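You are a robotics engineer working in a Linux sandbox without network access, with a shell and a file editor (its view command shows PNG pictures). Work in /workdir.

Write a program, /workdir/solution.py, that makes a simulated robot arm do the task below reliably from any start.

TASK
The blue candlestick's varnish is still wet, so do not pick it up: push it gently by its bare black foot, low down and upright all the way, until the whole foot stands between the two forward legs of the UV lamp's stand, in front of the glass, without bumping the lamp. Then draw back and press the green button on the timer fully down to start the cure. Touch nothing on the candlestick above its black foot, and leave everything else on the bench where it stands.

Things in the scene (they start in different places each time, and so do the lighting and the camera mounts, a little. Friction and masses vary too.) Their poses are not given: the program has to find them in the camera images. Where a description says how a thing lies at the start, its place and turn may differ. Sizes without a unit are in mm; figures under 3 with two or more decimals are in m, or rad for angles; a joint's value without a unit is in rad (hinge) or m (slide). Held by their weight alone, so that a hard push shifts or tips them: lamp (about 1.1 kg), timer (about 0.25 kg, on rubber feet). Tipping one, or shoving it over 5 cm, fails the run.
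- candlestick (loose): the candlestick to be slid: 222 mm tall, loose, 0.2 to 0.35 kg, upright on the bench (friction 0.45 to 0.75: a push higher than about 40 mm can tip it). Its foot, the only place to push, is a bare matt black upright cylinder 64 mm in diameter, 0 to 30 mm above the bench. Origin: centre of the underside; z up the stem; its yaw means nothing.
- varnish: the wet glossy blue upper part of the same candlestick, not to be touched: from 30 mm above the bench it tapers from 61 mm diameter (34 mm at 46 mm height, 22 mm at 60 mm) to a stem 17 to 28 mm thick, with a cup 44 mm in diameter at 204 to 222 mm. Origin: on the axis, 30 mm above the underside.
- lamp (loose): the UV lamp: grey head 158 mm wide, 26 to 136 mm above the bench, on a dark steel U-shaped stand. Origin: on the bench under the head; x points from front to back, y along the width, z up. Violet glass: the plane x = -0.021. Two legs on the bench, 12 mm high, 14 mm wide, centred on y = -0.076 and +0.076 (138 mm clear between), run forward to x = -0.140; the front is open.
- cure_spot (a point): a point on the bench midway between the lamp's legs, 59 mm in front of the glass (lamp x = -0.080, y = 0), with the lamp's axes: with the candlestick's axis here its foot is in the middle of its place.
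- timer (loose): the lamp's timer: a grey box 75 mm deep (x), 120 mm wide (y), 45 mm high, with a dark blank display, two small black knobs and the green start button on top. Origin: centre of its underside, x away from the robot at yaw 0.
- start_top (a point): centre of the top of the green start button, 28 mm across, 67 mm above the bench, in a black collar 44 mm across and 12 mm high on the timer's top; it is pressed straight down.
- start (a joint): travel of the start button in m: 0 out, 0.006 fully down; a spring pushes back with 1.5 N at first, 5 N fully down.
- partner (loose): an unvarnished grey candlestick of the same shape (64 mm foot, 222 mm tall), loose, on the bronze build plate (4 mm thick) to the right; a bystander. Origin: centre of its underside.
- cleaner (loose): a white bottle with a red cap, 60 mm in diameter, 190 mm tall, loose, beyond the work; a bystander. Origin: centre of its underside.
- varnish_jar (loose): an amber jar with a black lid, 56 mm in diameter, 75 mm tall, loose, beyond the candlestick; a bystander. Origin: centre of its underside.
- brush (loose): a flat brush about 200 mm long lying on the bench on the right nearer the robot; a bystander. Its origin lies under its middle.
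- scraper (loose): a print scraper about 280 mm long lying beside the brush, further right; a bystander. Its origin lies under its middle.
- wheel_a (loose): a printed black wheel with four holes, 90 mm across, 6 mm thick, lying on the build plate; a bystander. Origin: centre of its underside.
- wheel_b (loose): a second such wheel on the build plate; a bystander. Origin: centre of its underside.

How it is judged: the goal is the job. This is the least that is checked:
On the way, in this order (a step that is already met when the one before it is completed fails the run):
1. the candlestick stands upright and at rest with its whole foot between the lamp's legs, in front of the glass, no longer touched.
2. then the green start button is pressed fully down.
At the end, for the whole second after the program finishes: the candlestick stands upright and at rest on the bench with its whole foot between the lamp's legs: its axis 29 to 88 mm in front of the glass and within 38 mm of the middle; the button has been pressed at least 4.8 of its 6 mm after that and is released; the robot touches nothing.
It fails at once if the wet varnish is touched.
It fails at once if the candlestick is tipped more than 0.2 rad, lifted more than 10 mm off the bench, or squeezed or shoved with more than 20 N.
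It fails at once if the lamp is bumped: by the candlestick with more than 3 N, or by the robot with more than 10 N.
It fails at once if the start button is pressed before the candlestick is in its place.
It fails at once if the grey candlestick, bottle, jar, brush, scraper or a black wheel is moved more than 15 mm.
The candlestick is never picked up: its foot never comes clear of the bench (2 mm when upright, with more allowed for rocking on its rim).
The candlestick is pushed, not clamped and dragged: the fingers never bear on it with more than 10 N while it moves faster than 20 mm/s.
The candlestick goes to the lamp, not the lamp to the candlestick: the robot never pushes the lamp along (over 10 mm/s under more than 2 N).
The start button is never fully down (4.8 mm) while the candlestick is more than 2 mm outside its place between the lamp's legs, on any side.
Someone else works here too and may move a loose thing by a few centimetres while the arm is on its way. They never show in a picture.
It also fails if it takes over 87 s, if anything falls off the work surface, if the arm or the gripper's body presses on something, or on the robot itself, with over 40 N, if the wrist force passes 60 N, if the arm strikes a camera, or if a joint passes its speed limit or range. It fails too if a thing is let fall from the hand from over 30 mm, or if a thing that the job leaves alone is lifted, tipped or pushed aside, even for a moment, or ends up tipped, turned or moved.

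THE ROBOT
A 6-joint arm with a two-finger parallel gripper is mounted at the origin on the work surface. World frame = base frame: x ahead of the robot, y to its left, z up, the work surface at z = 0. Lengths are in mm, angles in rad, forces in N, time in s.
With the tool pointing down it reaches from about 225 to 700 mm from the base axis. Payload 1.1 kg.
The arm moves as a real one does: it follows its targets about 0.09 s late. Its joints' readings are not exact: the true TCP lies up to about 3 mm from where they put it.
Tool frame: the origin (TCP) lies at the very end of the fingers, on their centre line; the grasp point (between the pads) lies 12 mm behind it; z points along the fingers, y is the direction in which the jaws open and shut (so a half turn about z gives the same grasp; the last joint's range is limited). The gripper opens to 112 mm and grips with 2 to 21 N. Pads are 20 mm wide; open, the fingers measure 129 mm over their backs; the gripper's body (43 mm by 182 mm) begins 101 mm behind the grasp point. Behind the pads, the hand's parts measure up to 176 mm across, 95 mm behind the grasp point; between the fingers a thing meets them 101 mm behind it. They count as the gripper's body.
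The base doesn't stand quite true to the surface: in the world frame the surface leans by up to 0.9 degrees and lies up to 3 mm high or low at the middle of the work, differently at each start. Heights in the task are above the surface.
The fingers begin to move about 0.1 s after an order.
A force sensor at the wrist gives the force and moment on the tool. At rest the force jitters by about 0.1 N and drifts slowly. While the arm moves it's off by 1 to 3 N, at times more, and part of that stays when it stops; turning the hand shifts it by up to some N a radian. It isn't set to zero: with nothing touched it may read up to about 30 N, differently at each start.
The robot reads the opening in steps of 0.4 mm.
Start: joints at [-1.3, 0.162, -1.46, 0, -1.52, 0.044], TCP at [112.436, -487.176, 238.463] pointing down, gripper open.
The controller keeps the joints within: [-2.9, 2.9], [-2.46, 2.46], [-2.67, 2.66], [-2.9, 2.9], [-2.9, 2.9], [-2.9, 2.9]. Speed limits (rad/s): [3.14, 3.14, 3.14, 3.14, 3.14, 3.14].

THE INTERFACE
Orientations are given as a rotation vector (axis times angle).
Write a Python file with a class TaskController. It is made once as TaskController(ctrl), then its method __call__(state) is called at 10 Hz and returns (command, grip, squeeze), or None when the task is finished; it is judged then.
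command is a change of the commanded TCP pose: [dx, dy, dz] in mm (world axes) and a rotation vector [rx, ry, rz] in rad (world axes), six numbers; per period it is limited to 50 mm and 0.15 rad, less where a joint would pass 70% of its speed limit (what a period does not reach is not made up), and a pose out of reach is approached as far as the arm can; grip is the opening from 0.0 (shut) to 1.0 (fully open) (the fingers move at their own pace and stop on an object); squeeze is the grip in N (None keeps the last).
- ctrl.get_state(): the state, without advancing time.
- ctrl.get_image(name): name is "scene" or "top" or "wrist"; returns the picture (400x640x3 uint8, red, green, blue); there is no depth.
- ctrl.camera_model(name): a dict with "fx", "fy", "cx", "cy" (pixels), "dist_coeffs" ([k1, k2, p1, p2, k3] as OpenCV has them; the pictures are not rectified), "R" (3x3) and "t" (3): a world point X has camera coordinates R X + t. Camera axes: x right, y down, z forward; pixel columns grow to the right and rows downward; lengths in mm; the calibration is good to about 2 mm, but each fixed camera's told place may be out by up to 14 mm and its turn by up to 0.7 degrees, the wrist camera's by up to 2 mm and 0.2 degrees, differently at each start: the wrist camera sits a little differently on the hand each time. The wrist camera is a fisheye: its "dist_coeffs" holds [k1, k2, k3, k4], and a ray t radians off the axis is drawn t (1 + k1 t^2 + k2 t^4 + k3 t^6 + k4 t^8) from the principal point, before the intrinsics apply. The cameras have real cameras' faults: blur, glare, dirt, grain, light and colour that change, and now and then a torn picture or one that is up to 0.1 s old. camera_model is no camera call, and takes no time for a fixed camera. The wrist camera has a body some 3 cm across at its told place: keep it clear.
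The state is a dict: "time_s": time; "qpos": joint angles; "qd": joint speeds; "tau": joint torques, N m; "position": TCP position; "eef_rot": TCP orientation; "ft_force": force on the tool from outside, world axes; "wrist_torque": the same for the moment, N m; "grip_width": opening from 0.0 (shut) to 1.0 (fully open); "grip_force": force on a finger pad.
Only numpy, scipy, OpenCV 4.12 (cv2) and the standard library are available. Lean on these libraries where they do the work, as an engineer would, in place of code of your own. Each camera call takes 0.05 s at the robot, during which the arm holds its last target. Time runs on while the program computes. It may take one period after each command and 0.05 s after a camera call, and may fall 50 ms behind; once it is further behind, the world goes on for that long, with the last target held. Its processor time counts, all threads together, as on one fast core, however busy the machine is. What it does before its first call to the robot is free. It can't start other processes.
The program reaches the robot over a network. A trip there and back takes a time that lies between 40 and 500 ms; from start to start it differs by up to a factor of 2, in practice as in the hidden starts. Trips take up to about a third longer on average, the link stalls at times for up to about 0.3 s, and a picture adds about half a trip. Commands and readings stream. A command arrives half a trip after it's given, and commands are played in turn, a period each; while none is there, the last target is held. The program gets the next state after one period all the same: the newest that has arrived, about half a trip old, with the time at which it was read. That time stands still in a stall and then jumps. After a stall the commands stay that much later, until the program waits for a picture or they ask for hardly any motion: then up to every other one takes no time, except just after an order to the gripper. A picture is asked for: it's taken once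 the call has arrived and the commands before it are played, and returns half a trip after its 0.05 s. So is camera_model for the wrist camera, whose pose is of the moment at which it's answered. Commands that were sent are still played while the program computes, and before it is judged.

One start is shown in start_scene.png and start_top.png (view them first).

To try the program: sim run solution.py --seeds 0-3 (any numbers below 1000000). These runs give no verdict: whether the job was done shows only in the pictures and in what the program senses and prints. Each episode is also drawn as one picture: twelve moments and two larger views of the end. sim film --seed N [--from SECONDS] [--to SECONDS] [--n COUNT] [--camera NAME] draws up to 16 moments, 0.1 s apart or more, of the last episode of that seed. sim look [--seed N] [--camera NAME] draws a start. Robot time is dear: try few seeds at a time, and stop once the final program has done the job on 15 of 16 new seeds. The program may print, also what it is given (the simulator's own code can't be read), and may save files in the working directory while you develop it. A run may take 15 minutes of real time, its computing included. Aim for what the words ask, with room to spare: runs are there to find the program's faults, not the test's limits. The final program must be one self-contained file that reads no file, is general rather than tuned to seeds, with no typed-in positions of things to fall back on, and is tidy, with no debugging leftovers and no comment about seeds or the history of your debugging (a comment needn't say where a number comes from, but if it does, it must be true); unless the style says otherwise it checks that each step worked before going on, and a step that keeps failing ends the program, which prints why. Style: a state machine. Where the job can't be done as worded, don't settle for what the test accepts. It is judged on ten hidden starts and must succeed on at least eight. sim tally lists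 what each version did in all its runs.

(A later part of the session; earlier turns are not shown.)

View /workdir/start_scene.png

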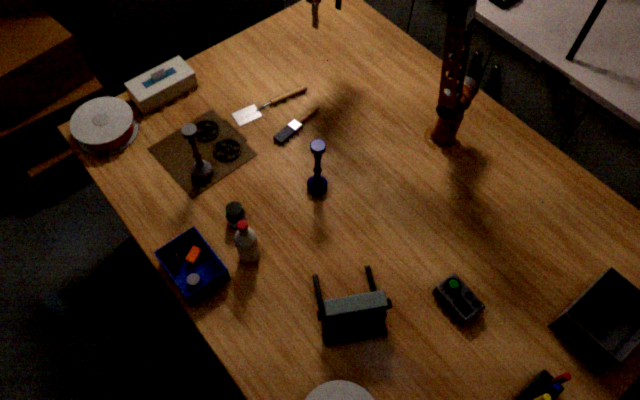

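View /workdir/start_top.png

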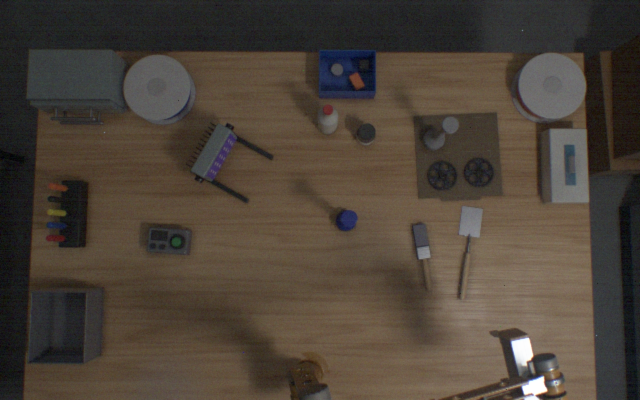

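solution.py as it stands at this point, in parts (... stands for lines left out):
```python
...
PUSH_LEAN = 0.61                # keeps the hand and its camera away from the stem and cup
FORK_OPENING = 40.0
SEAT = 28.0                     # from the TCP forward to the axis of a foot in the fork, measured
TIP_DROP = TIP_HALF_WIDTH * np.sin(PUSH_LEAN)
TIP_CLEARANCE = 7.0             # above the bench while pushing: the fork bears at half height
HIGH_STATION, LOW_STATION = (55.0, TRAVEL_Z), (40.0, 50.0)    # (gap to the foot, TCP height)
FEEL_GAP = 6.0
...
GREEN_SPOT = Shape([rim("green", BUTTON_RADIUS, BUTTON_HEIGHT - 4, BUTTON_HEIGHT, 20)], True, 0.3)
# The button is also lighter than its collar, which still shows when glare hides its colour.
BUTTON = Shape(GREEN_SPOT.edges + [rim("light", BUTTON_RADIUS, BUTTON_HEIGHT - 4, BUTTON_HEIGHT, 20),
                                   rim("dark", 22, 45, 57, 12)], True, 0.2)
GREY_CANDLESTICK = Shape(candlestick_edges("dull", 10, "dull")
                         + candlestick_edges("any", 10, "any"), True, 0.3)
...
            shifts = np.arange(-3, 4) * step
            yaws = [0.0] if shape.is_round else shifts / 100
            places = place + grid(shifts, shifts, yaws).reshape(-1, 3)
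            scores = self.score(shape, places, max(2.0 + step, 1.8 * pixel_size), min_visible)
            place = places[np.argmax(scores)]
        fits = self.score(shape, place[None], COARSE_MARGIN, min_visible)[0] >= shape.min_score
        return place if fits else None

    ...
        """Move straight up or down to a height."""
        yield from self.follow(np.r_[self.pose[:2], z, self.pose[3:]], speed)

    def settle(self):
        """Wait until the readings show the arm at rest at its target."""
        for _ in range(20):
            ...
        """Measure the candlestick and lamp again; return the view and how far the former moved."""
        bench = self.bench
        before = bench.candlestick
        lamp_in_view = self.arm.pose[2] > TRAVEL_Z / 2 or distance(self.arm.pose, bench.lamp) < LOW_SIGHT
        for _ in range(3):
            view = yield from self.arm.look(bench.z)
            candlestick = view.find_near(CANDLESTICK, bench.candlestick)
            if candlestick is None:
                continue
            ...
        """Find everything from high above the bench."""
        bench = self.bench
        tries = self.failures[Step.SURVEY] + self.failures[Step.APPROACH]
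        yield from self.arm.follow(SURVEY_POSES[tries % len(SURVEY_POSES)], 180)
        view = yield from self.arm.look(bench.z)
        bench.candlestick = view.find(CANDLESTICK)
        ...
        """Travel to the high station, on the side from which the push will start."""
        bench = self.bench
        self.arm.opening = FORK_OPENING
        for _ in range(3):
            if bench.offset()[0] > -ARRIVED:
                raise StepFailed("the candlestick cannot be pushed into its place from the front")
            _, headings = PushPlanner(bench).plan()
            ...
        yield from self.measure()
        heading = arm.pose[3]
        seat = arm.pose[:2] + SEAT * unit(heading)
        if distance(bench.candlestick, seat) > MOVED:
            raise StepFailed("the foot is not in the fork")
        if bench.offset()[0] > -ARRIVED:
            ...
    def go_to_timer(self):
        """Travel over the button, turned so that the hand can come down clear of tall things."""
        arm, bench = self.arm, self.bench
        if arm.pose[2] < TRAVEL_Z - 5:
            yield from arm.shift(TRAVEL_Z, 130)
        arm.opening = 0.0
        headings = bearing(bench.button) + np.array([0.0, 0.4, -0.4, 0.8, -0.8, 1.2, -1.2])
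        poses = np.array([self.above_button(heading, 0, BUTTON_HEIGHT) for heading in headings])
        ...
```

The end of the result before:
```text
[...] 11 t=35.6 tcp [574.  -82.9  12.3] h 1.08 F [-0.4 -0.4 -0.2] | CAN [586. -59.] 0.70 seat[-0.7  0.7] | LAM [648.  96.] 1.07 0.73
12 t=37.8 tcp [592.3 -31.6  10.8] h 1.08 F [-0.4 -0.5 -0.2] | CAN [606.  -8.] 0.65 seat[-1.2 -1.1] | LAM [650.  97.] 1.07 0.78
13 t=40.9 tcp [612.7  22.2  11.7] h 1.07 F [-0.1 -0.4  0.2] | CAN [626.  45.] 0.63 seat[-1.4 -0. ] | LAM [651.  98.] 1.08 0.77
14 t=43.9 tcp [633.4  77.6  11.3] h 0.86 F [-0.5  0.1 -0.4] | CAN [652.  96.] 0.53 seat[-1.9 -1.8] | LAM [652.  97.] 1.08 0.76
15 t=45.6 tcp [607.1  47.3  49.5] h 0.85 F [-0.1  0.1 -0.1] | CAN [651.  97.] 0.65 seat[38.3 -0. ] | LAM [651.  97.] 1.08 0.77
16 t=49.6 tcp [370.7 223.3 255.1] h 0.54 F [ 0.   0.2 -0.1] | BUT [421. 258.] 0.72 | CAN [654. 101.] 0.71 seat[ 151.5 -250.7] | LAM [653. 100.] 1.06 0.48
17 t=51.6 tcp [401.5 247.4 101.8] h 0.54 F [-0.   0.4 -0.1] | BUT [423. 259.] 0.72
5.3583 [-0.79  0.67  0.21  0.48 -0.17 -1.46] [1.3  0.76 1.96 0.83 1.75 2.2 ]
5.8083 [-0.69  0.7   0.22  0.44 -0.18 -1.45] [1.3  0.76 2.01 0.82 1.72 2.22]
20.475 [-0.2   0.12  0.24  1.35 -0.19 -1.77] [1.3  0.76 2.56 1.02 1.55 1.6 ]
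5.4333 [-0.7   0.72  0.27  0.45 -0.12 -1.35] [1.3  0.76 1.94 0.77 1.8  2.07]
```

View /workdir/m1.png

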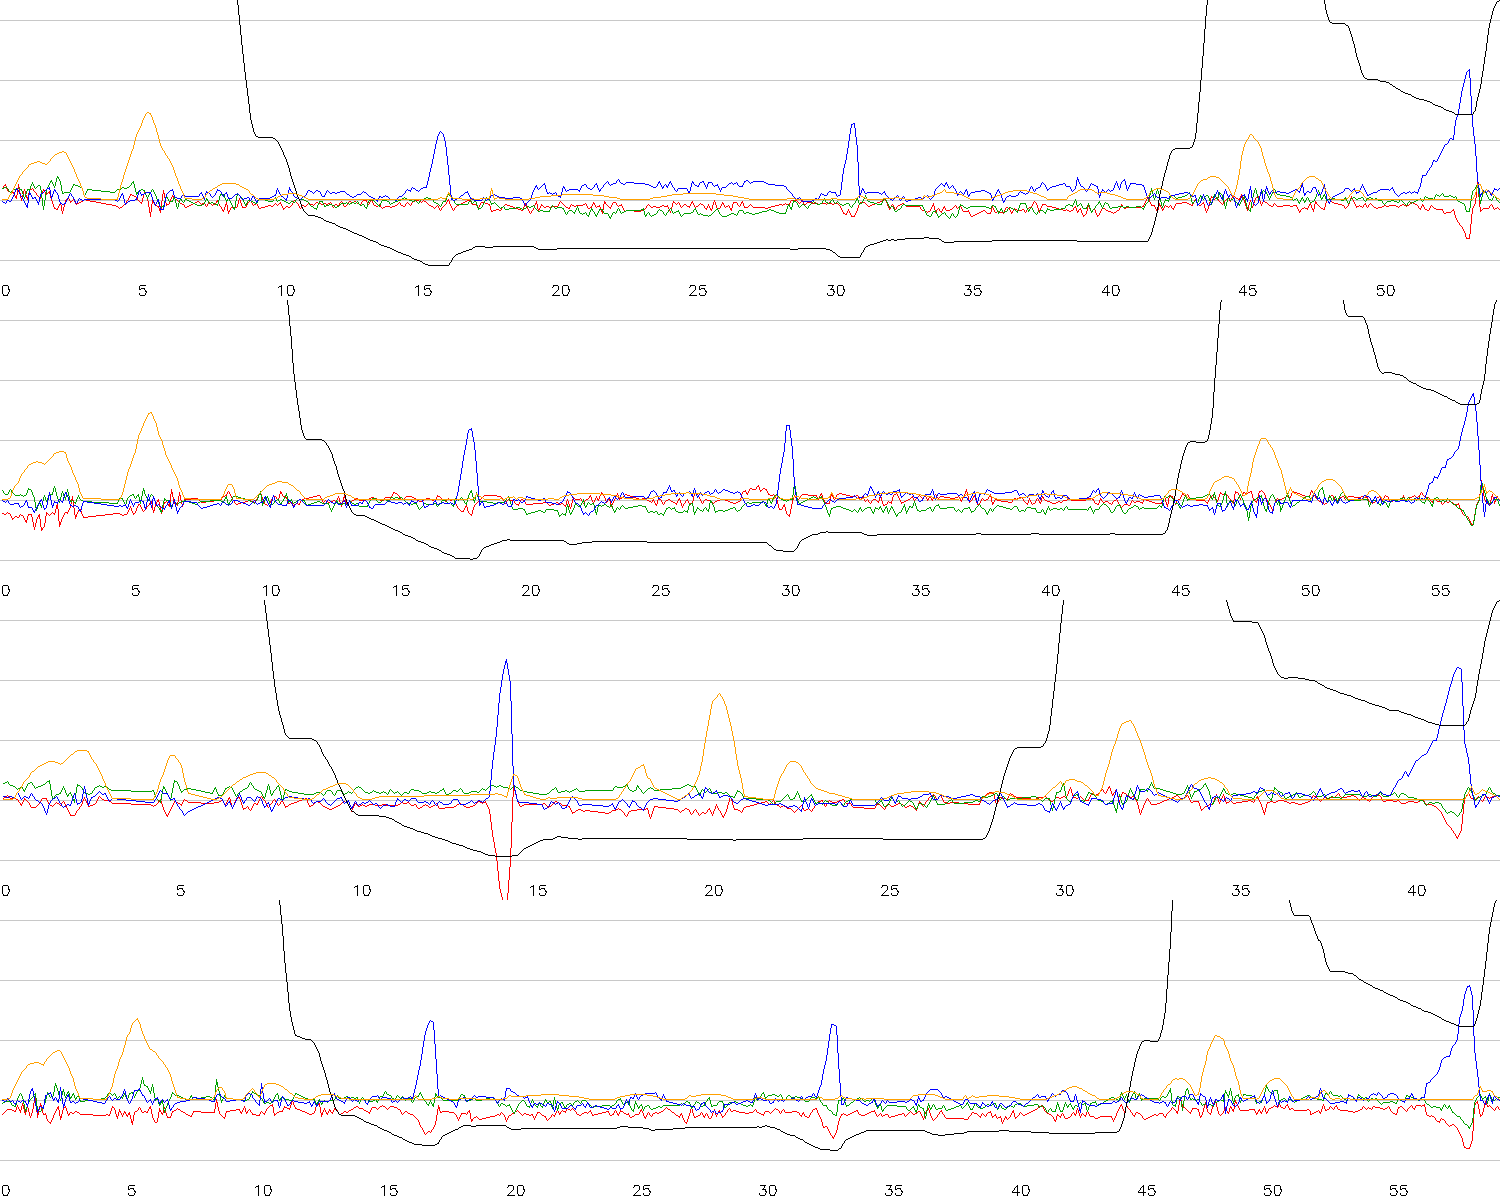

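```bash
cd /workdir; python3 - <<'E'
s=open('solution.py').read()
def rep(a,b):
    global s
    assert s.count(a)==1,a
    s=s.replace(a,b)
rep("TIP_CLEARANCE = 7.0 ","TIP_CLEARANCE = 8.0 ")
rep("12)], True, 0.2)","12)], True, 0.17)")
rep("distance(bench.candlestick, seat) > MOVED","distance(bench.candlestick, seat) > SEATED")
rep("TIP_DROP = ","SEATED = 15.0                   # a foot seen further than this from its seat has left the fork\nTIP_DROP = ")
rep('''    def settle(self):''','''    def climb_to(self, z):
        """Move straight up, unless the hand is about that high already."""
        if self.pose[2] < z - 5:
            yield from self.shift(z, 100)

    def settle(self):''')
rep("""        if arm.pose[2] < TRAVEL_Z - 5:
            yield from arm.shift(TRAVEL_Z, 130)
""","""        yield from arm.climb_to(TRAVEL_Z)
""")
rep("""        yield from self.arm.follow(SURVEY_POSES""","""        yield from self.arm.climb_to(TRAVEL_Z)
        yield from self.arm.follow(SURVEY_POSES""")
rep("""        for _ in range(3):
            yield from arm.follow(self.above_button(arm.pose[3], 22, bench.z + BUTTON_HEIGHT + 35), 110)
""","""        z = bench.z + BUTTON_HEIGHT + 35
        yield from arm.climb_to(z)
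        for _ in range(3):
            yield from arm.follow(self.above_button(arm.pose[3], 22, z), 110)
""")
rep("""        lamp_in_view = self.arm.pose[2] > TRAVEL_Z / 2 or distance(self.arm.pose, bench.lamp) < LOW_SIGHT
""","""        pose = self.arm.pose
        lamp_in_view = pose[2] > TRAVEL_Z / 2 or distance(pose, bench.lamp) < LOW_SIGHT
""")
rep("""            scores = self.score(shape, places, max(2.0 + step, 1.8 * pixel_size), min_visible)
            place = places[np.argmax(scores)]
""","""            margin = max(2.0 + step, 1.8 * pixel_size)
            place = places[np.argmax(self.score(shape, places, margin, min_visible))]
""")
open('solution.py','w').write(s)
E
awk 'length>104{print FILENAME": "FNR}' solution.py; python3 -m pyflakes solution.py; sed -n '18,125p;325,800p' solution.py
```

View /workdir/dev/d/r_1799221305948.png

```text
solution.py: 691
from scipy.spatial.transform import Rotation

# ---------------------------------------------------------------- the things

FOOT_RADIUS, FOOT_HEIGHT = 32.0, 30.0
# Round things as (height, radius) rings.
CANDLESTICK_PROFILE = np.array([(0, 32), (30, 32), (46, 17), (60, 14), (105, 14), (150, 14),
                                (190, 14), (204, 22), (222, 22)], float)
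BOTTLE_PROFILE = np.array([(0, 30), (45, 30), (90, 30), (130, 30), (160, 16), (190, 14)], float)
BUTTON_RADIUS, BUTTON_HEIGHT, BUTTON_STROKE = 14.0, 67.0, 6.0
PLATE_HALF_WIDTH, PLATE_HEIGHT = 128.0, 4.0
# The lamp's place is its cure spot; its x axis points from there to the glass.
GLASS_X, GLASS_HALF_WIDTH, GLASS_BOTTOM, GLASS_TOP = 59.0, 71.0, 34.0, 128.0
LEG_TIP_X, LEG_Y, LEG_HALF_WIDTH, LEG_HEIGHT = -60.0, 76.0, 7.0, 12.0
WOOD_COLOUR = np.log([1.0, 0.77, 0.60]).astype(np.float32)

# ---------------------------------------------------------------- the robot

PERIOD = 0.1
MAX_OPENING, GRIP_FORCE = 112.0, 10.0
SHOULDER_Z, UPPER_ARM, FOREARM, WRIST_BEHIND_TCP = 197.0, 383.5, 438.4, 315.0
WRIST_RANGE = (240.0, 770.0)    # from the shoulder, with the elbow neither folded nor stretched
JOINT_RATE = 1.0                # mean over a move
MAX_TWIST = 2.0                 # of the heading from the radial direction, for the last joint
TIP_HALF_WIDTH = 8.0
# Fingers, body, camera and wrist as boxes in the tool frame: (centre, half size).
HAND_BOXES = np.array([[(0, 0, -54), (12, 42, 54)], [(0, 0, -151), (22, 91, 44)],
                       [(65, 24, -173), (17, 17, 17)], [(0, 0, -272), (35, 55, 78)]], float)

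# ---------------------------------------------------------------- the way the job is done

# Camera stations, tried in turn, that look out over the arm's whole reach.
SURVEY_POSES = [(300, -30, 370, 0.0, 0.52), (300, -130, 370, 0.3, 0.52), (300, 80, 370, -0.2, 0.52)]
TRAVEL_Z = 255.0                # the whole hand clears the tallest thing
PUSH_LEAN = 0.61                # keeps the hand and its camera away from the stem and cup
FORK_OPENING = 40.0
SEAT = 28.0                     # from the TCP forward to the axis of a foot in the fork, measured
SEATED = 15.0                   # a foot seen further than this from its seat has left the fork
TIP_DROP = TIP_HALF_WIDTH * np.sin(PUSH_LEAN)
TIP_CLEARANCE = 8.0             # above the bench while pushing: the fork bears at half height
HIGH_STATION, LOW_STATION = (55.0, TRAVEL_Z), (40.0, 50.0)    # (gap to the foot, TCP height)
FEEL_GAP = 6.0
FEEL_EVERY = 220.0              # the bench leans, so it is felt again on a long push
STOPS = (165.0, 110.0, 55.0, 0.0)           # path left at which the push pauses to look
MAX_STRETCH = 150.0
MAX_SKEW = 0.3                  # between the fork's heading and the way the foot travels
ARRIVED = 8.0                   # the push ends this close to the cure spot, along the legs
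PLACED_WITHIN = np.array([20.0, 26.0])      # of the cure spot, along and across the legs
MOVED = 12.0                    # a larger difference between pictures means a thing was moved
LOW_SIGHT = 215.0               # with the hand down, a lamp further off is out of the picture
MAX_FAILURES = 3


def unit(angle):
    """Horizontal unit vector(s) at the given angle(s)."""
    return np.stack([np.cos(angle), np.sin(angle)], axis=-1)


def turn(xy, angle):
    """Turn horizontal vectors about the vertical."""
    return xy[..., :1] * unit(angle) + xy[..., 1:2] * unit(angle + np.pi / 2)


def bearing(xy):
    return np.arctan2(xy[..., 1], xy[..., 0])


def wrap(angle):
    return (angle + np.pi) % (2 * np.pi) - np.pi


def distance(a, b):
    """Horizontal distance."""
    return np.linalg.norm(a[..., :2] - b[..., :2], axis=-1)


def seen_from(place, xy):
    """Horizontal points in the frame of a place."""
    return turn(xy[..., :2] - place[:2], -place[2])


def grid(*axes):
    """All combinations of the axes' values, along the last dimension."""
    return np.stack(np.meshgrid(*axes, indexing="ij"), axis=-1)


def hand_rotation(pose):
    return Rotation.from_euler("ZYX", [pose[3], -pose[4], np.pi])


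def wrist_centre(poses):
    """The wrist's bearing from the base, and its distance and elevation from the shoulder."""
    xy = poses[..., :2] - WRIST_BEHIND_TCP * np.sin(poses[..., 4:5]) * unit(poses[..., 3])
    out = np.linalg.norm(xy, axis=-1)
    up = poses[..., 2] + WRIST_BEHIND_TCP * np.cos(poses[..., 4]) - SHOULDER_Z
    return bearing(xy), np.hypot(out, up), np.arctan2(up, out)


def joint_travel(poses):
    """Estimate of how far the busiest joint turns from each pose to the next."""
    base, reach, elevation = wrist_centre(poses)
    cosine = (FOREARM**2 + reach**2 - UPPER_ARM**2) / (2 * FOREARM * reach)
    dip = np.arccos(np.clip(cosine, -1, 1)) - elevation
    twist, lean = poses[:, 3] - base, poses[:, 4]
    roll = np.arctan2(np.sin(lean) * np.sin(twist),
                      np.cos(lean) * np.cos(dip) - np.sin(lean) * np.cos(twist) * np.sin(dip))
    base, twist, roll = np.abs(np.diff([base, twist, roll]))
    return np.maximum(base, np.maximum(twist, roll) + 0.5 * np.minimum(twist, roll))
        violet = cv2.GaussianBlur(self.cues["violet"] * self.clear, (0, 0), 8)
        pixels = self.project(SEARCH_PLACES[None] + [0, 0, (GLASS_BOTTOM + GLASS_TOP) / 2])
        glass = SEARCH_PLACES[np.argmax(self.sample(violet, pixels))]
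        shifts = np.arange(-30, 31, 10)
        places = glass + grid(shifts, shifts, np.arange(-np.pi, np.pi, 0.1)).reshape(-1, 3)
        places[:, :2] -= GLASS_X * unit(places[:, 2])
        return self.best_fit(LAMP, places, 0.8)

    def find_near(self, shape, place, within=60, within_yaw=0.3):
        """Measure a thing whose place is roughly known; someone may have moved it."""
        shifts = np.arange(-within, within + 1, 6 if shape.is_round else 10)
        yaws = [0.0] if shape.is_round else np.arange(-within_yaw, within_yaw + 0.01, 0.1)
        return self.best_fit(shape, place + grid(shifts, shifts, yaws).reshape(-1, 3), 0.4)

    def clutter(self):
        """Per map cell: 1 where something other than bare wood shows, 0 if not, NaN if hidden."""
        pixels = self.project(MAP_CELLS)
        visible = self.sample(self.clear, pixels) > 0.99
        changes = []
        for channel in cv2.split(self.sample(self.cues["any"], pixels)):
            channel[~visible] = np.median(channel[visible])
            wood = ndimage.median_filter(channel[::8, ::8], 13)
            changes.append(channel - cv2.resize(wood, channel.shape[::-1]))
        odd = np.hypot(changes[0], np.maximum(changes[1], 0) / 0.6) > 1
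        return np.where(visible, ndimage.binary_opening(odd, np.ones((3, 3))), np.nan)


# ---------------------------------------------------------------- planning

def shortfall(clearance, wanted):
    """Penalty, summed over the last axis, for clearances that are less than wanted."""
    return (np.maximum(wanted - clearance, 0) ** 2).sum(axis=-1)


def hand_clearance(poses, rings):
    """Distance from the hand in each pose to the nearest ring (x, y, z, radius)."""
    flat = turn(rings[:, :2] - poses[..., None, :2], -poses[..., 3:4])
    ahead, up = flat[..., 0], rings[:, 2] - poses[..., 2:3]
    cos, sin = np.cos(poses[..., 4:5]), np.sin(poses[..., 4:5])
    in_tool = (ahead * cos + up * sin, -flat[..., 1], ahead * sin - up * cos)
    gaps = [np.sqrt(sum(np.maximum(np.abs(v - c) - h, 0) ** 2
                        for v, c, h in zip(in_tool, centre, half)))
            for centre, half in HAND_BOXES]
    return (np.min(gaps, axis=0) - rings[:, 3]).min(axis=-1)


class Bench:
    """What is known about the bench and the things on it."""

    def __init__(self):
        self.z = 0.0
        self.candlestick = self.lamp = self.button = None
        self.bottle = self.grey_candlestick = self.plate = None
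        self.clutter = np.full(MAP_CELLS.shape[:2], np.nan)
        self.free_distance = None

    def add_clutter(self, view):
        """Map the cells not seen before; the lamp and the candlestick have models of their own."""
        seen = view.clutter()
        seen[distance(MAP_CELLS, self.candlestick) < FOOT_RADIUS + 12] = 0
        seen[(np.abs(seen_from(self.lamp, MAP_CELLS) - [30, 0]) < 115).all(axis=-1)] = 0
        if self.plate is not None:
            seen[(np.abs(seen_from(self.plate, MAP_CELLS)) < PLATE_HALF_WIDTH + 4).all(axis=-1)] = 1
        self.clutter = np.where(np.isnan(self.clutter), seen, self.clutter)
        self.free_distance = ndimage.distance_transform_edt(self.clutter != 1, MAP_CELL)

    def clutter_distance(self, xy):
        cells = (xy - MAP_CELLS[0, 0, :2]) / MAP_CELL
        return ndimage.map_coordinates(self.free_distance, np.moveaxis(cells, -1, 0),
                                       order=1, mode="nearest")

    def leg_distance(self, xy):
        local = seen_from(self.lamp, xy)
        return np.hypot(np.maximum(LEG_TIP_X - local[..., 0], 0),
                        np.maximum(np.abs(np.abs(local[..., 1]) - LEG_Y) - LEG_HALF_WIDTH, 0))

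    def rings(self, with_candlestick=False):
        """The tall things as rows of (x, y, z, radius)."""
        things = [(self.bottle, BOTTLE_PROFILE), (self.grey_candlestick, CANDLESTICK_PROFILE),
                  (self.candlestick if with_candlestick else None, CANDLESTICK_PROFILE)]
        rings = [(*place[:2], z, radius) for place, profile in things if place is not None
                 for z, radius in profile if z > 80]
        head = self.lamp[:2] + turn(grid([GLASS_X + 28], [-60, 0, 60])[0], self.lamp[2])
        return np.array(rings + [(*xy, 110, 28) for xy in head])

    def offset(self):
        """Where the candlestick stands relative to the cure spot."""
        return seen_from(self.lamp, self.candlestick)

    def is_placed(self):
        return bool((np.abs(self.offset()) < PLACED_WITHIN).all())


class PushPlanner:
    """Chooses a cubic Bezier curve for the foot, and the fork's heading along it."""

    def __init__(self, bench):
        self.bench = bench
        self.span = distance(bench.candlestick, bench.lamp)
        self.rings = bench.rings()

    def curves(self, choices, count):
        """Foot positions and headings for columns of choices, ordered as the bounds in plan."""
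        heading, skew_in, skew_out, slant, aside, pull_in, pull_out = choices[..., None]
        start, lamp = self.bench.candlestick[:2], self.bench.lamp
        end = lamp[:2] + aside[..., None] * unit(lamp[2] + np.pi / 2)
        second = start + self.span * pull_in[..., None] * unit(heading - skew_in)
        third = end - self.span * pull_out[..., None] * unit(lamp[2] + slant)
        t = np.linspace(0, 1, count)[:, None]
        s = 1 - t
        feet = s**3 * start + 3 * s**2 * t * second + 3 * s * t**2 * third + t**3 * end
        travel = s**2 * (second - start) + 2 * s * t * (third - second) + t**2 * (end - third)
        turned = np.unwrap(bearing(travel))
        return feet, heading + turned - turned[:, :1] + (skew_out - skew_in) * t[:, 0]

    def cost(self, choices, from_above):
        bench = self.bench
        feet, headings = self.curves(choices, 24)
        ends = (0, -1) if from_above else (-1,)
        poses = np.concatenate(
            [behind(feet, headings, 0, TIP_DROP + TIP_CLEARANCE)]
            + [behind(feet[:, [end]], headings[:, [end]], *station) for end in ends
               for station in np.linspace(LOW_STATION, HIGH_STATION, 4)], axis=1)
        tips = np.concatenate([feet + turn(np.array([-SEAT - FEEL_GAP - 4, side]), headings)
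                               for side in (-25.0, 25.0)], axis=1)
        base, reach, _ = wrist_centre(poses)
        _, skew_in, skew_out, slant, aside = choices[:5]
        return (0.05 * distance(feet[:, 1:], feet[:, :-1]).sum(axis=1)
                + 200 * (np.diff(headings) ** 2).sum(axis=1)
                + 30 * (skew_in**2 + skew_out**2 + slant**2) + 0.05 * aside**2
                + 0.3 * shortfall(bench.leg_distance(feet) - FOOT_RADIUS, 32)
                + 0.1 * shortfall(bench.leg_distance(tips), 28)
                + 0.1 * shortfall(hand_clearance(poses, self.rings), 40)
                + 0.1 * shortfall(bench.clutter_distance(tips), 25)
                + 0.1 * shortfall(bench.clutter_distance(feet) - FOOT_RADIUS, 22)
                + 0.1 * (shortfall(reach, WRIST_RANGE[0]) + shortfall(-reach, -WRIST_RANGE[1]))
                + 1000 * shortfall(MAX_TWIST - np.abs(wrap(poses[..., 3] - base)), 0))

    def plan(self, heading=None):
        """Foot positions and headings to the cure spot; a heading of None is free to choose."""
        direct = bearing(self.bench.lamp - self.bench.candlestick)
        start = (direct - 1.6, direct + 1.6) if heading is None else (heading, heading)
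        skew = (-MAX_SKEW, MAX_SKEW)
        bounds = [start, skew, skew, (-0.35, 0.35), (-12, 12), (0.08, 0.8), (0.08, 0.9)]
        best = differential_evolution(self.cost, bounds, args=(heading is None,), popsize=8,
                                      maxiter=40, polish=False, vectorized=True,
                                      updating="deferred", rng=0)
        feet, headings = self.curves(best.x[:, None], 60)
        return feet[0], headings[0]


# ---------------------------------------------------------------- moving

class StepFailed(Exception):
    """A step did not have the effect it should."""


class Arm:
    """Motions, as generators that yield one command per period."""

    def __init__(self, ctrl):
        self.ctrl = ctrl
        self.state = ctrl.get_state()
        self.camera = WristCamera(ctrl.camera_model("wrist"), self.state)
        self.opening = FORK_OPENING
        self.adopt_reading()

    def adopt_reading(self):
        """Take the measured pose as the commanded one; valid while the arm is at rest."""
        self.rotation = Rotation.from_rotvec(self.state["eef_rot"])
        heading, pitch, _ = self.rotation.as_euler("ZYX")
        self.pose = np.r_[self.state["position"], heading, -pitch]

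    def is_still(self):
        return np.abs(self.state["qd"]).max() < 0.02

    def command(self, pose):
        rotation = hand_rotation(pose)
        change = np.r_[pose[:3] - self.pose[:3], (rotation * self.rotation.inv()).as_rotvec()]
        self.pose, self.rotation = pose, rotation
        return change

    def hold(self, periods):
        for _ in range(periods):
            yield np.zeros(6)

    def follow(self, poses, speed, turn_rate=0.5, max_force=25.0):
        """Pass through the poses at a mean speed, starting and stopping smoothly."""
        corners = np.vstack([self.pose, poses])
        poses = np.concatenate([np.linspace(a, b, 12) for a, b in zip(corners, corners[1:])])
        steps = np.diff(poses, axis=0)
        times = np.cumsum(np.r_[0, np.max([np.linalg.norm(steps[:, :3], axis=1) / speed,
                                           np.linalg.norm(steps[:, 3:], axis=1) / turn_rate,
                                           joint_travel(poses) / JOINT_RATE], axis=0)])
        rest_force = self.state["ft_force"]
        for t in np.linspace(0, 1, max(int(times[-1] / PERIOD), 5) + 1)[1:]:
            now = times[-1] * t * t * (3 - 2 * t)
            yield self.command(np.array([np.interp(now, times, axis) for axis in poses.T]))
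            if np.linalg.norm(self.state["ft_force"] - rest_force) > max_force:
                raise StepFailed("the hand met an unexpected force")

    def shift(self, z, speed):
        """Move straight up or down to a height."""
        yield from self.follow(np.r_[self.pose[:2], z, self.pose[3:]], speed)

    def climb_to(self, z):
        """Move straight up, unless the hand is about that high already."""
        if self.pose[2] < z - 5:
            yield from self.shift(z, 100)

    def settle(self):
        """Wait until the readings show the arm at rest at its target."""
        for _ in range(20):
            yield from self.hold(1)
            if self.is_still() and np.linalg.norm(self.state["position"] - self.pose[:3]) < 1.0:
                return

    def look(self, bench_z):
        """Take a wrist picture at rest and return its View."""
        for _ in range(5):
            yield from self.hold(3)
            image = self.ctrl.get_image("wrist")
            self.state = self.ctrl.get_state()
            if self.is_still():
                self.adopt_reading()
                return View(image, self.camera, self.state, bench_z)
        raise StepFailed("the arm does not come to rest")

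    def press_down(self, force, lowest_z):
        """Creep down until something holds the fingers up; return rows of (z, upward force)."""
        yield from self.settle()
        rest_force, samples = self.state["ft_force"][2], []
        while self.state["position"][2] > lowest_z and len(samples) < 120:
            z, load = self.state["position"][2], self.state["ft_force"][2] - rest_force
            samples.append((z, load))
            lead = z - self.pose[2]
            if load > force and lead > 0.5 and len(samples) > 2 and samples[-3][0] - z < 0.4:
                return np.array(samples)
            # The target never runs far ahead of the reading, so a late link cannot build force.
            step = np.clip((2.0 if load > force else 3.5) - lead, 0, 0.5)
            yield self.command(self.pose - [0, 0, step, 0, 0])
        raise StepFailed("nothing firm was felt under the fingers")


# ---------------------------------------------------------------- the job

class Step(Enum):
    SURVEY = auto()
    APPROACH = auto()
    LOWER = auto()
    FEEL_BENCH = auto()
    ENGAGE = auto()
    PUSH = auto()
    WITHDRAW = auto()
    BACK_OFF = auto()
    GO_TO_TIMER = auto()
    AIM = auto()
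    PRESS = auto()
    DONE = auto()


class TaskController:
    """State machine: each step is a generator that yields commands and returns the next step."""

    def __init__(self, ctrl):
        self.arm = Arm(ctrl)
        self.bench = Bench()
        self.failures = Counter()
        self.felt_at = None         # the candlestick's place when the bench was last felt
        # Each step's action, and the step to go on with if it fails.
        self.steps = {
            Step.SURVEY: (self.survey, Step.SURVEY),
            Step.APPROACH: (self.approach, Step.SURVEY),
            Step.LOWER: (self.lower, Step.BACK_OFF),
            Step.FEEL_BENCH: (self.feel_bench, Step.BACK_OFF),
            Step.ENGAGE: (self.engage, Step.BACK_OFF),
            Step.PUSH: (self.push, Step.BACK_OFF),
            Step.WITHDRAW: (self.withdraw, Step.BACK_OFF),
            Step.BACK_OFF: (self.back_off, Step.SURVEY),
            Step.GO_TO_TIMER: (self.go_to_timer, Step.SURVEY),
            Step.AIM: (self.aim, Step.GO_TO_TIMER),
            Step.PRESS: (self.press, Step.AIM),
        }
        self.commands = self.run()

    def __call__(self, state):
        self.arm.state = state
        command = next(self.commands, None)
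        if command is None:
            return None
        return command, self.arm.opening / MAX_OPENING, GRIP_FORCE

    def report(self, text):
        print(f"{self.arm.state['time_s']:5.1f} s  {text}")

    def run(self):
        step = Step.SURVEY
        while step is not Step.DONE:
            action, recovery = self.steps[step]
            try:
                step = yield from action()
            except StepFailed as reason:
                self.failures[step] += 1
                self.report(f"{step.name} failed: {reason}")
                if self.failures[step] >= MAX_FAILURES:
                    self.report(f"giving up: {step.name} failed {MAX_FAILURES} times")
                    return
                step = recovery
        self.report("done")

    def measure(self):
        """Measure the candlestick and lamp again; return the view and how far the former moved."""
        bench = self.bench
        before = bench.candlestick
        pose = self.arm.pose
        lamp_in_view = pose[2] > TRAVEL_Z / 2 or distance(pose, bench.lamp) < LOW_SIGHT
        for _ in range(3):
            view = yield from self.arm.look(bench.z)
            candlestick = view.find_near(CANDLESTICK, bench.candlestick)
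            if candlestick is None:
                continue
            view.hide(candlestick, CANDLESTICK_PROFILE)
            lamp = view.find_near(LAMP, bench.lamp) if lamp_in_view else bench.lamp
            if lamp is None:
                continue
            # A jump is believed only when a second picture agrees.
            jump = max(distance(candlestick, bench.candlestick), distance(lamp, bench.lamp))
            bench.candlestick, bench.lamp = candlestick, lamp
            if jump > MOVED:
                self.report(f"something stands {jump:.0f} mm from where it was expected")
                continue
            return view, distance(candlestick, before)
        raise StepFailed("the upright candlestick and the lamp are not seen reliably")

    def behind_candlestick(self, gap, height):
        return behind(self.bench.candlestick, self.arm.pose[3], gap, self.bench.z + height)

    def draw_back(self):
        """Leave the foot the way the fork came, ending at the low station."""
        heading = self.arm.pose[3]
        seat = self.arm.pose[:2] + SEAT * unit(heading)
        gap, height = LOW_STATION
        yield from self.arm.follow([behind(seat, heading, FEEL_GAP, self.arm.pose[2] + 2),
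                                    behind(seat, heading, gap, self.bench.z + height)], 50)

    def rise(self):
        """Go from the low station to the high one."""
        back = (HIGH_STATION[0] - LOW_STATION[0]) * unit(self.arm.pose[3])
        yield from self.arm.follow(np.r_[self.arm.pose[:2] - back, TRAVEL_Z, self.arm.pose[3:]], 130)

    def survey(self):
        """Find everything from high above the bench."""
        bench = self.bench
        tries = self.failures[Step.SURVEY] + self.failures[Step.APPROACH]
        yield from self.arm.climb_to(TRAVEL_Z)
        yield from self.arm.follow(SURVEY_POSES[tries % len(SURVEY_POSES)], 180)
        view = yield from self.arm.look(bench.z)
        bench.candlestick = view.find(CANDLESTICK)
        if bench.candlestick is None:
            raise StepFailed("the blue candlestick is not seen")
        view.hide(bench.candlestick, CANDLESTICK_PROFILE)
        bench.lamp = view.find_lamp()
        if bench.lamp is None:
            raise StepFailed("the lamp is not seen")
        bench.button = self.find_button(view)
        self.find_bystanders(view)
        self.report(f"candlestick found {distance(bench.candlestick, bench.lamp):.0f} mm from its place")
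        return Step.GO_TO_TIMER if bench.is_placed() else Step.APPROACH

    def find_button(self, view):
        """The button's rough place; a fixed camera helps out if glare hides its colour."""
        ctrl = self.arm.ctrl
        place = view.find(GREEN_SPOT)
        for name in ("top", "scene"):
            if place is None:
                place = greenest_place(ctrl.get_image(name), ctrl.camera_model(name))
        if place is None:
            raise StepFailed("the button is not seen")
        return place

    def find_bystanders(self, view):
        """Find what the hand and the foot have to keep clear of."""
        bench = self.bench
        bench.bottle = view.find(BOTTLE)
        if bench.bottle is not None:
            view.hide(bench.bottle, BOTTLE_PROFILE)
        bench.grey_candlestick = view.find(GREY_CANDLESTICK, SEARCH_PLACES[SEARCH_PLACES[:, 1] < 0])
        if bench.grey_candlestick is not None:
            bench.plate = view.find_near(PLATE, bench.grey_candlestick, 100, np.pi / 4)
        bench.clutter[:] = np.nan
        bench.add_clutter(view)

    def approach(self):
        """Travel to the high station, on the side from which the push will start."""
        bench = self.bench
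        self.arm.opening = FORK_OPENING
        for _ in range(3):
            if bench.offset()[0] > -ARRIVED:
                raise StepFailed("the candlestick cannot be pushed into its place from the front")
            _, headings = PushPlanner(bench).plan()
            planned_offset = bench.offset()
            yield from self.arm.follow(behind(bench.candlestick, headings[0], *HIGH_STATION), 160)
            view, moved = yield from self.measure()
            if bench.is_placed():
                return Step.GO_TO_TIMER
            bench.add_clutter(view)
            bottle = view.find(BOTTLE)
            if bottle is not None:
                bench.bottle = bottle
            if max(moved, distance(bench.offset(), planned_offset)) < MOVED:
                return Step.LOWER
        raise StepFailed("things keep moving")

    def lower(self):
        """Come down behind the candlestick, well clear of it."""
        yield from self.arm.follow(self.behind_candlestick(*LOW_STATION), 100)
        _, moved = yield from self.measure()
        if moved > MOVED:
            raise StepFailed("the candlestick was moved")
        return Step.FEEL_BENCH

    def feel_bench(self):
        """Touch the bench behind the foot, then lift the fingertips to pushing height."""
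        arm, bench = self.arm, self.bench
        doubt = 14.0 if self.felt_at is None else TIP_CLEARANCE
        yield from arm.follow(self.behind_candlestick(FEEL_GAP, TIP_DROP + doubt), 35)
        samples = yield from arm.press_down(3.0, bench.z - doubt)
        z = samples[-1, 0] - TIP_DROP
        yield from arm.shift(z + TIP_DROP + TIP_CLEARANCE, 20)
        if z > bench.z + doubt - 2:
            raise StepFailed("the fingers landed on something higher than the bench")
        bench.z, self.felt_at = z, bench.candlestick
        self.report(f"bench felt at z = {z:.1f} mm")
        return Step.ENGAGE

    def engage(self):
        """Bring the fork slowly against the foot."""
        _, moved = yield from self.measure()
        if moved > MOVED:
            raise StepFailed("the candlestick was moved")
        pose = self.behind_candlestick(-4.0, TIP_DROP + TIP_CLEARANCE)
        yield from self.arm.follow(pose, 11, max_force=10.0)
        return Step.PUSH

    def push(self):
        """Check that the foot sits in the fork, then push it one stretch towards the cure spot."""
        arm, bench = self.arm, self.bench
        yield from self.measure()
        heading = arm.pose[3]
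        seat = arm.pose[:2] + SEAT * unit(heading)
        if distance(bench.candlestick, seat) > SEATED:
            raise StepFailed("the foot is not in the fork")
        if bench.offset()[0] > -ARRIVED:
            return Step.WITHDRAW
        remaining = distance(bench.candlestick, bench.lamp)
        if distance(bench.candlestick, self.felt_at) > FEEL_EVERY and remaining > 90:
            return Step.FEEL_BENCH

        feet, headings = PushPlanner(bench).plan(heading)
        along = np.cumsum(np.r_[0, distance(feet[1:], feet[:-1])])
        stop = next(stop for stop in STOPS if stop < along[-1] - 20 or stop == 0)
        stretch = (along[-1] - stop) / np.ceil((along[-1] - stop) / MAX_STRETCH)
        feet, headings = feet[along <= stretch], headings[along <= stretch]
        if bench.leg_distance(feet[1:]).min() < min(FOOT_RADIUS + 8, bench.leg_distance(feet[0])):
            raise StepFailed("no way past the lamp's legs from this side")
        poses = behind(feet - feet[0] + seat, headings, 0, bench.z + TIP_DROP + TIP_CLEARANCE)
        yield from arm.follow(poses, 35 if remaining > 130 else 25, turn_rate=0.35, max_force=10.0)
        bench.candlestick = np.r_[feet[-1], 0]
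        return Step.PUSH

    def withdraw(self):
        """Let go, and check that the candlestick stands still in its place."""
        yield from self.draw_back()
        _, moved = yield from self.measure()
        along, across = self.bench.offset()
        self.report(f"candlestick is {along:+.0f} mm along, {across:+.0f} mm across from the cure spot")
```

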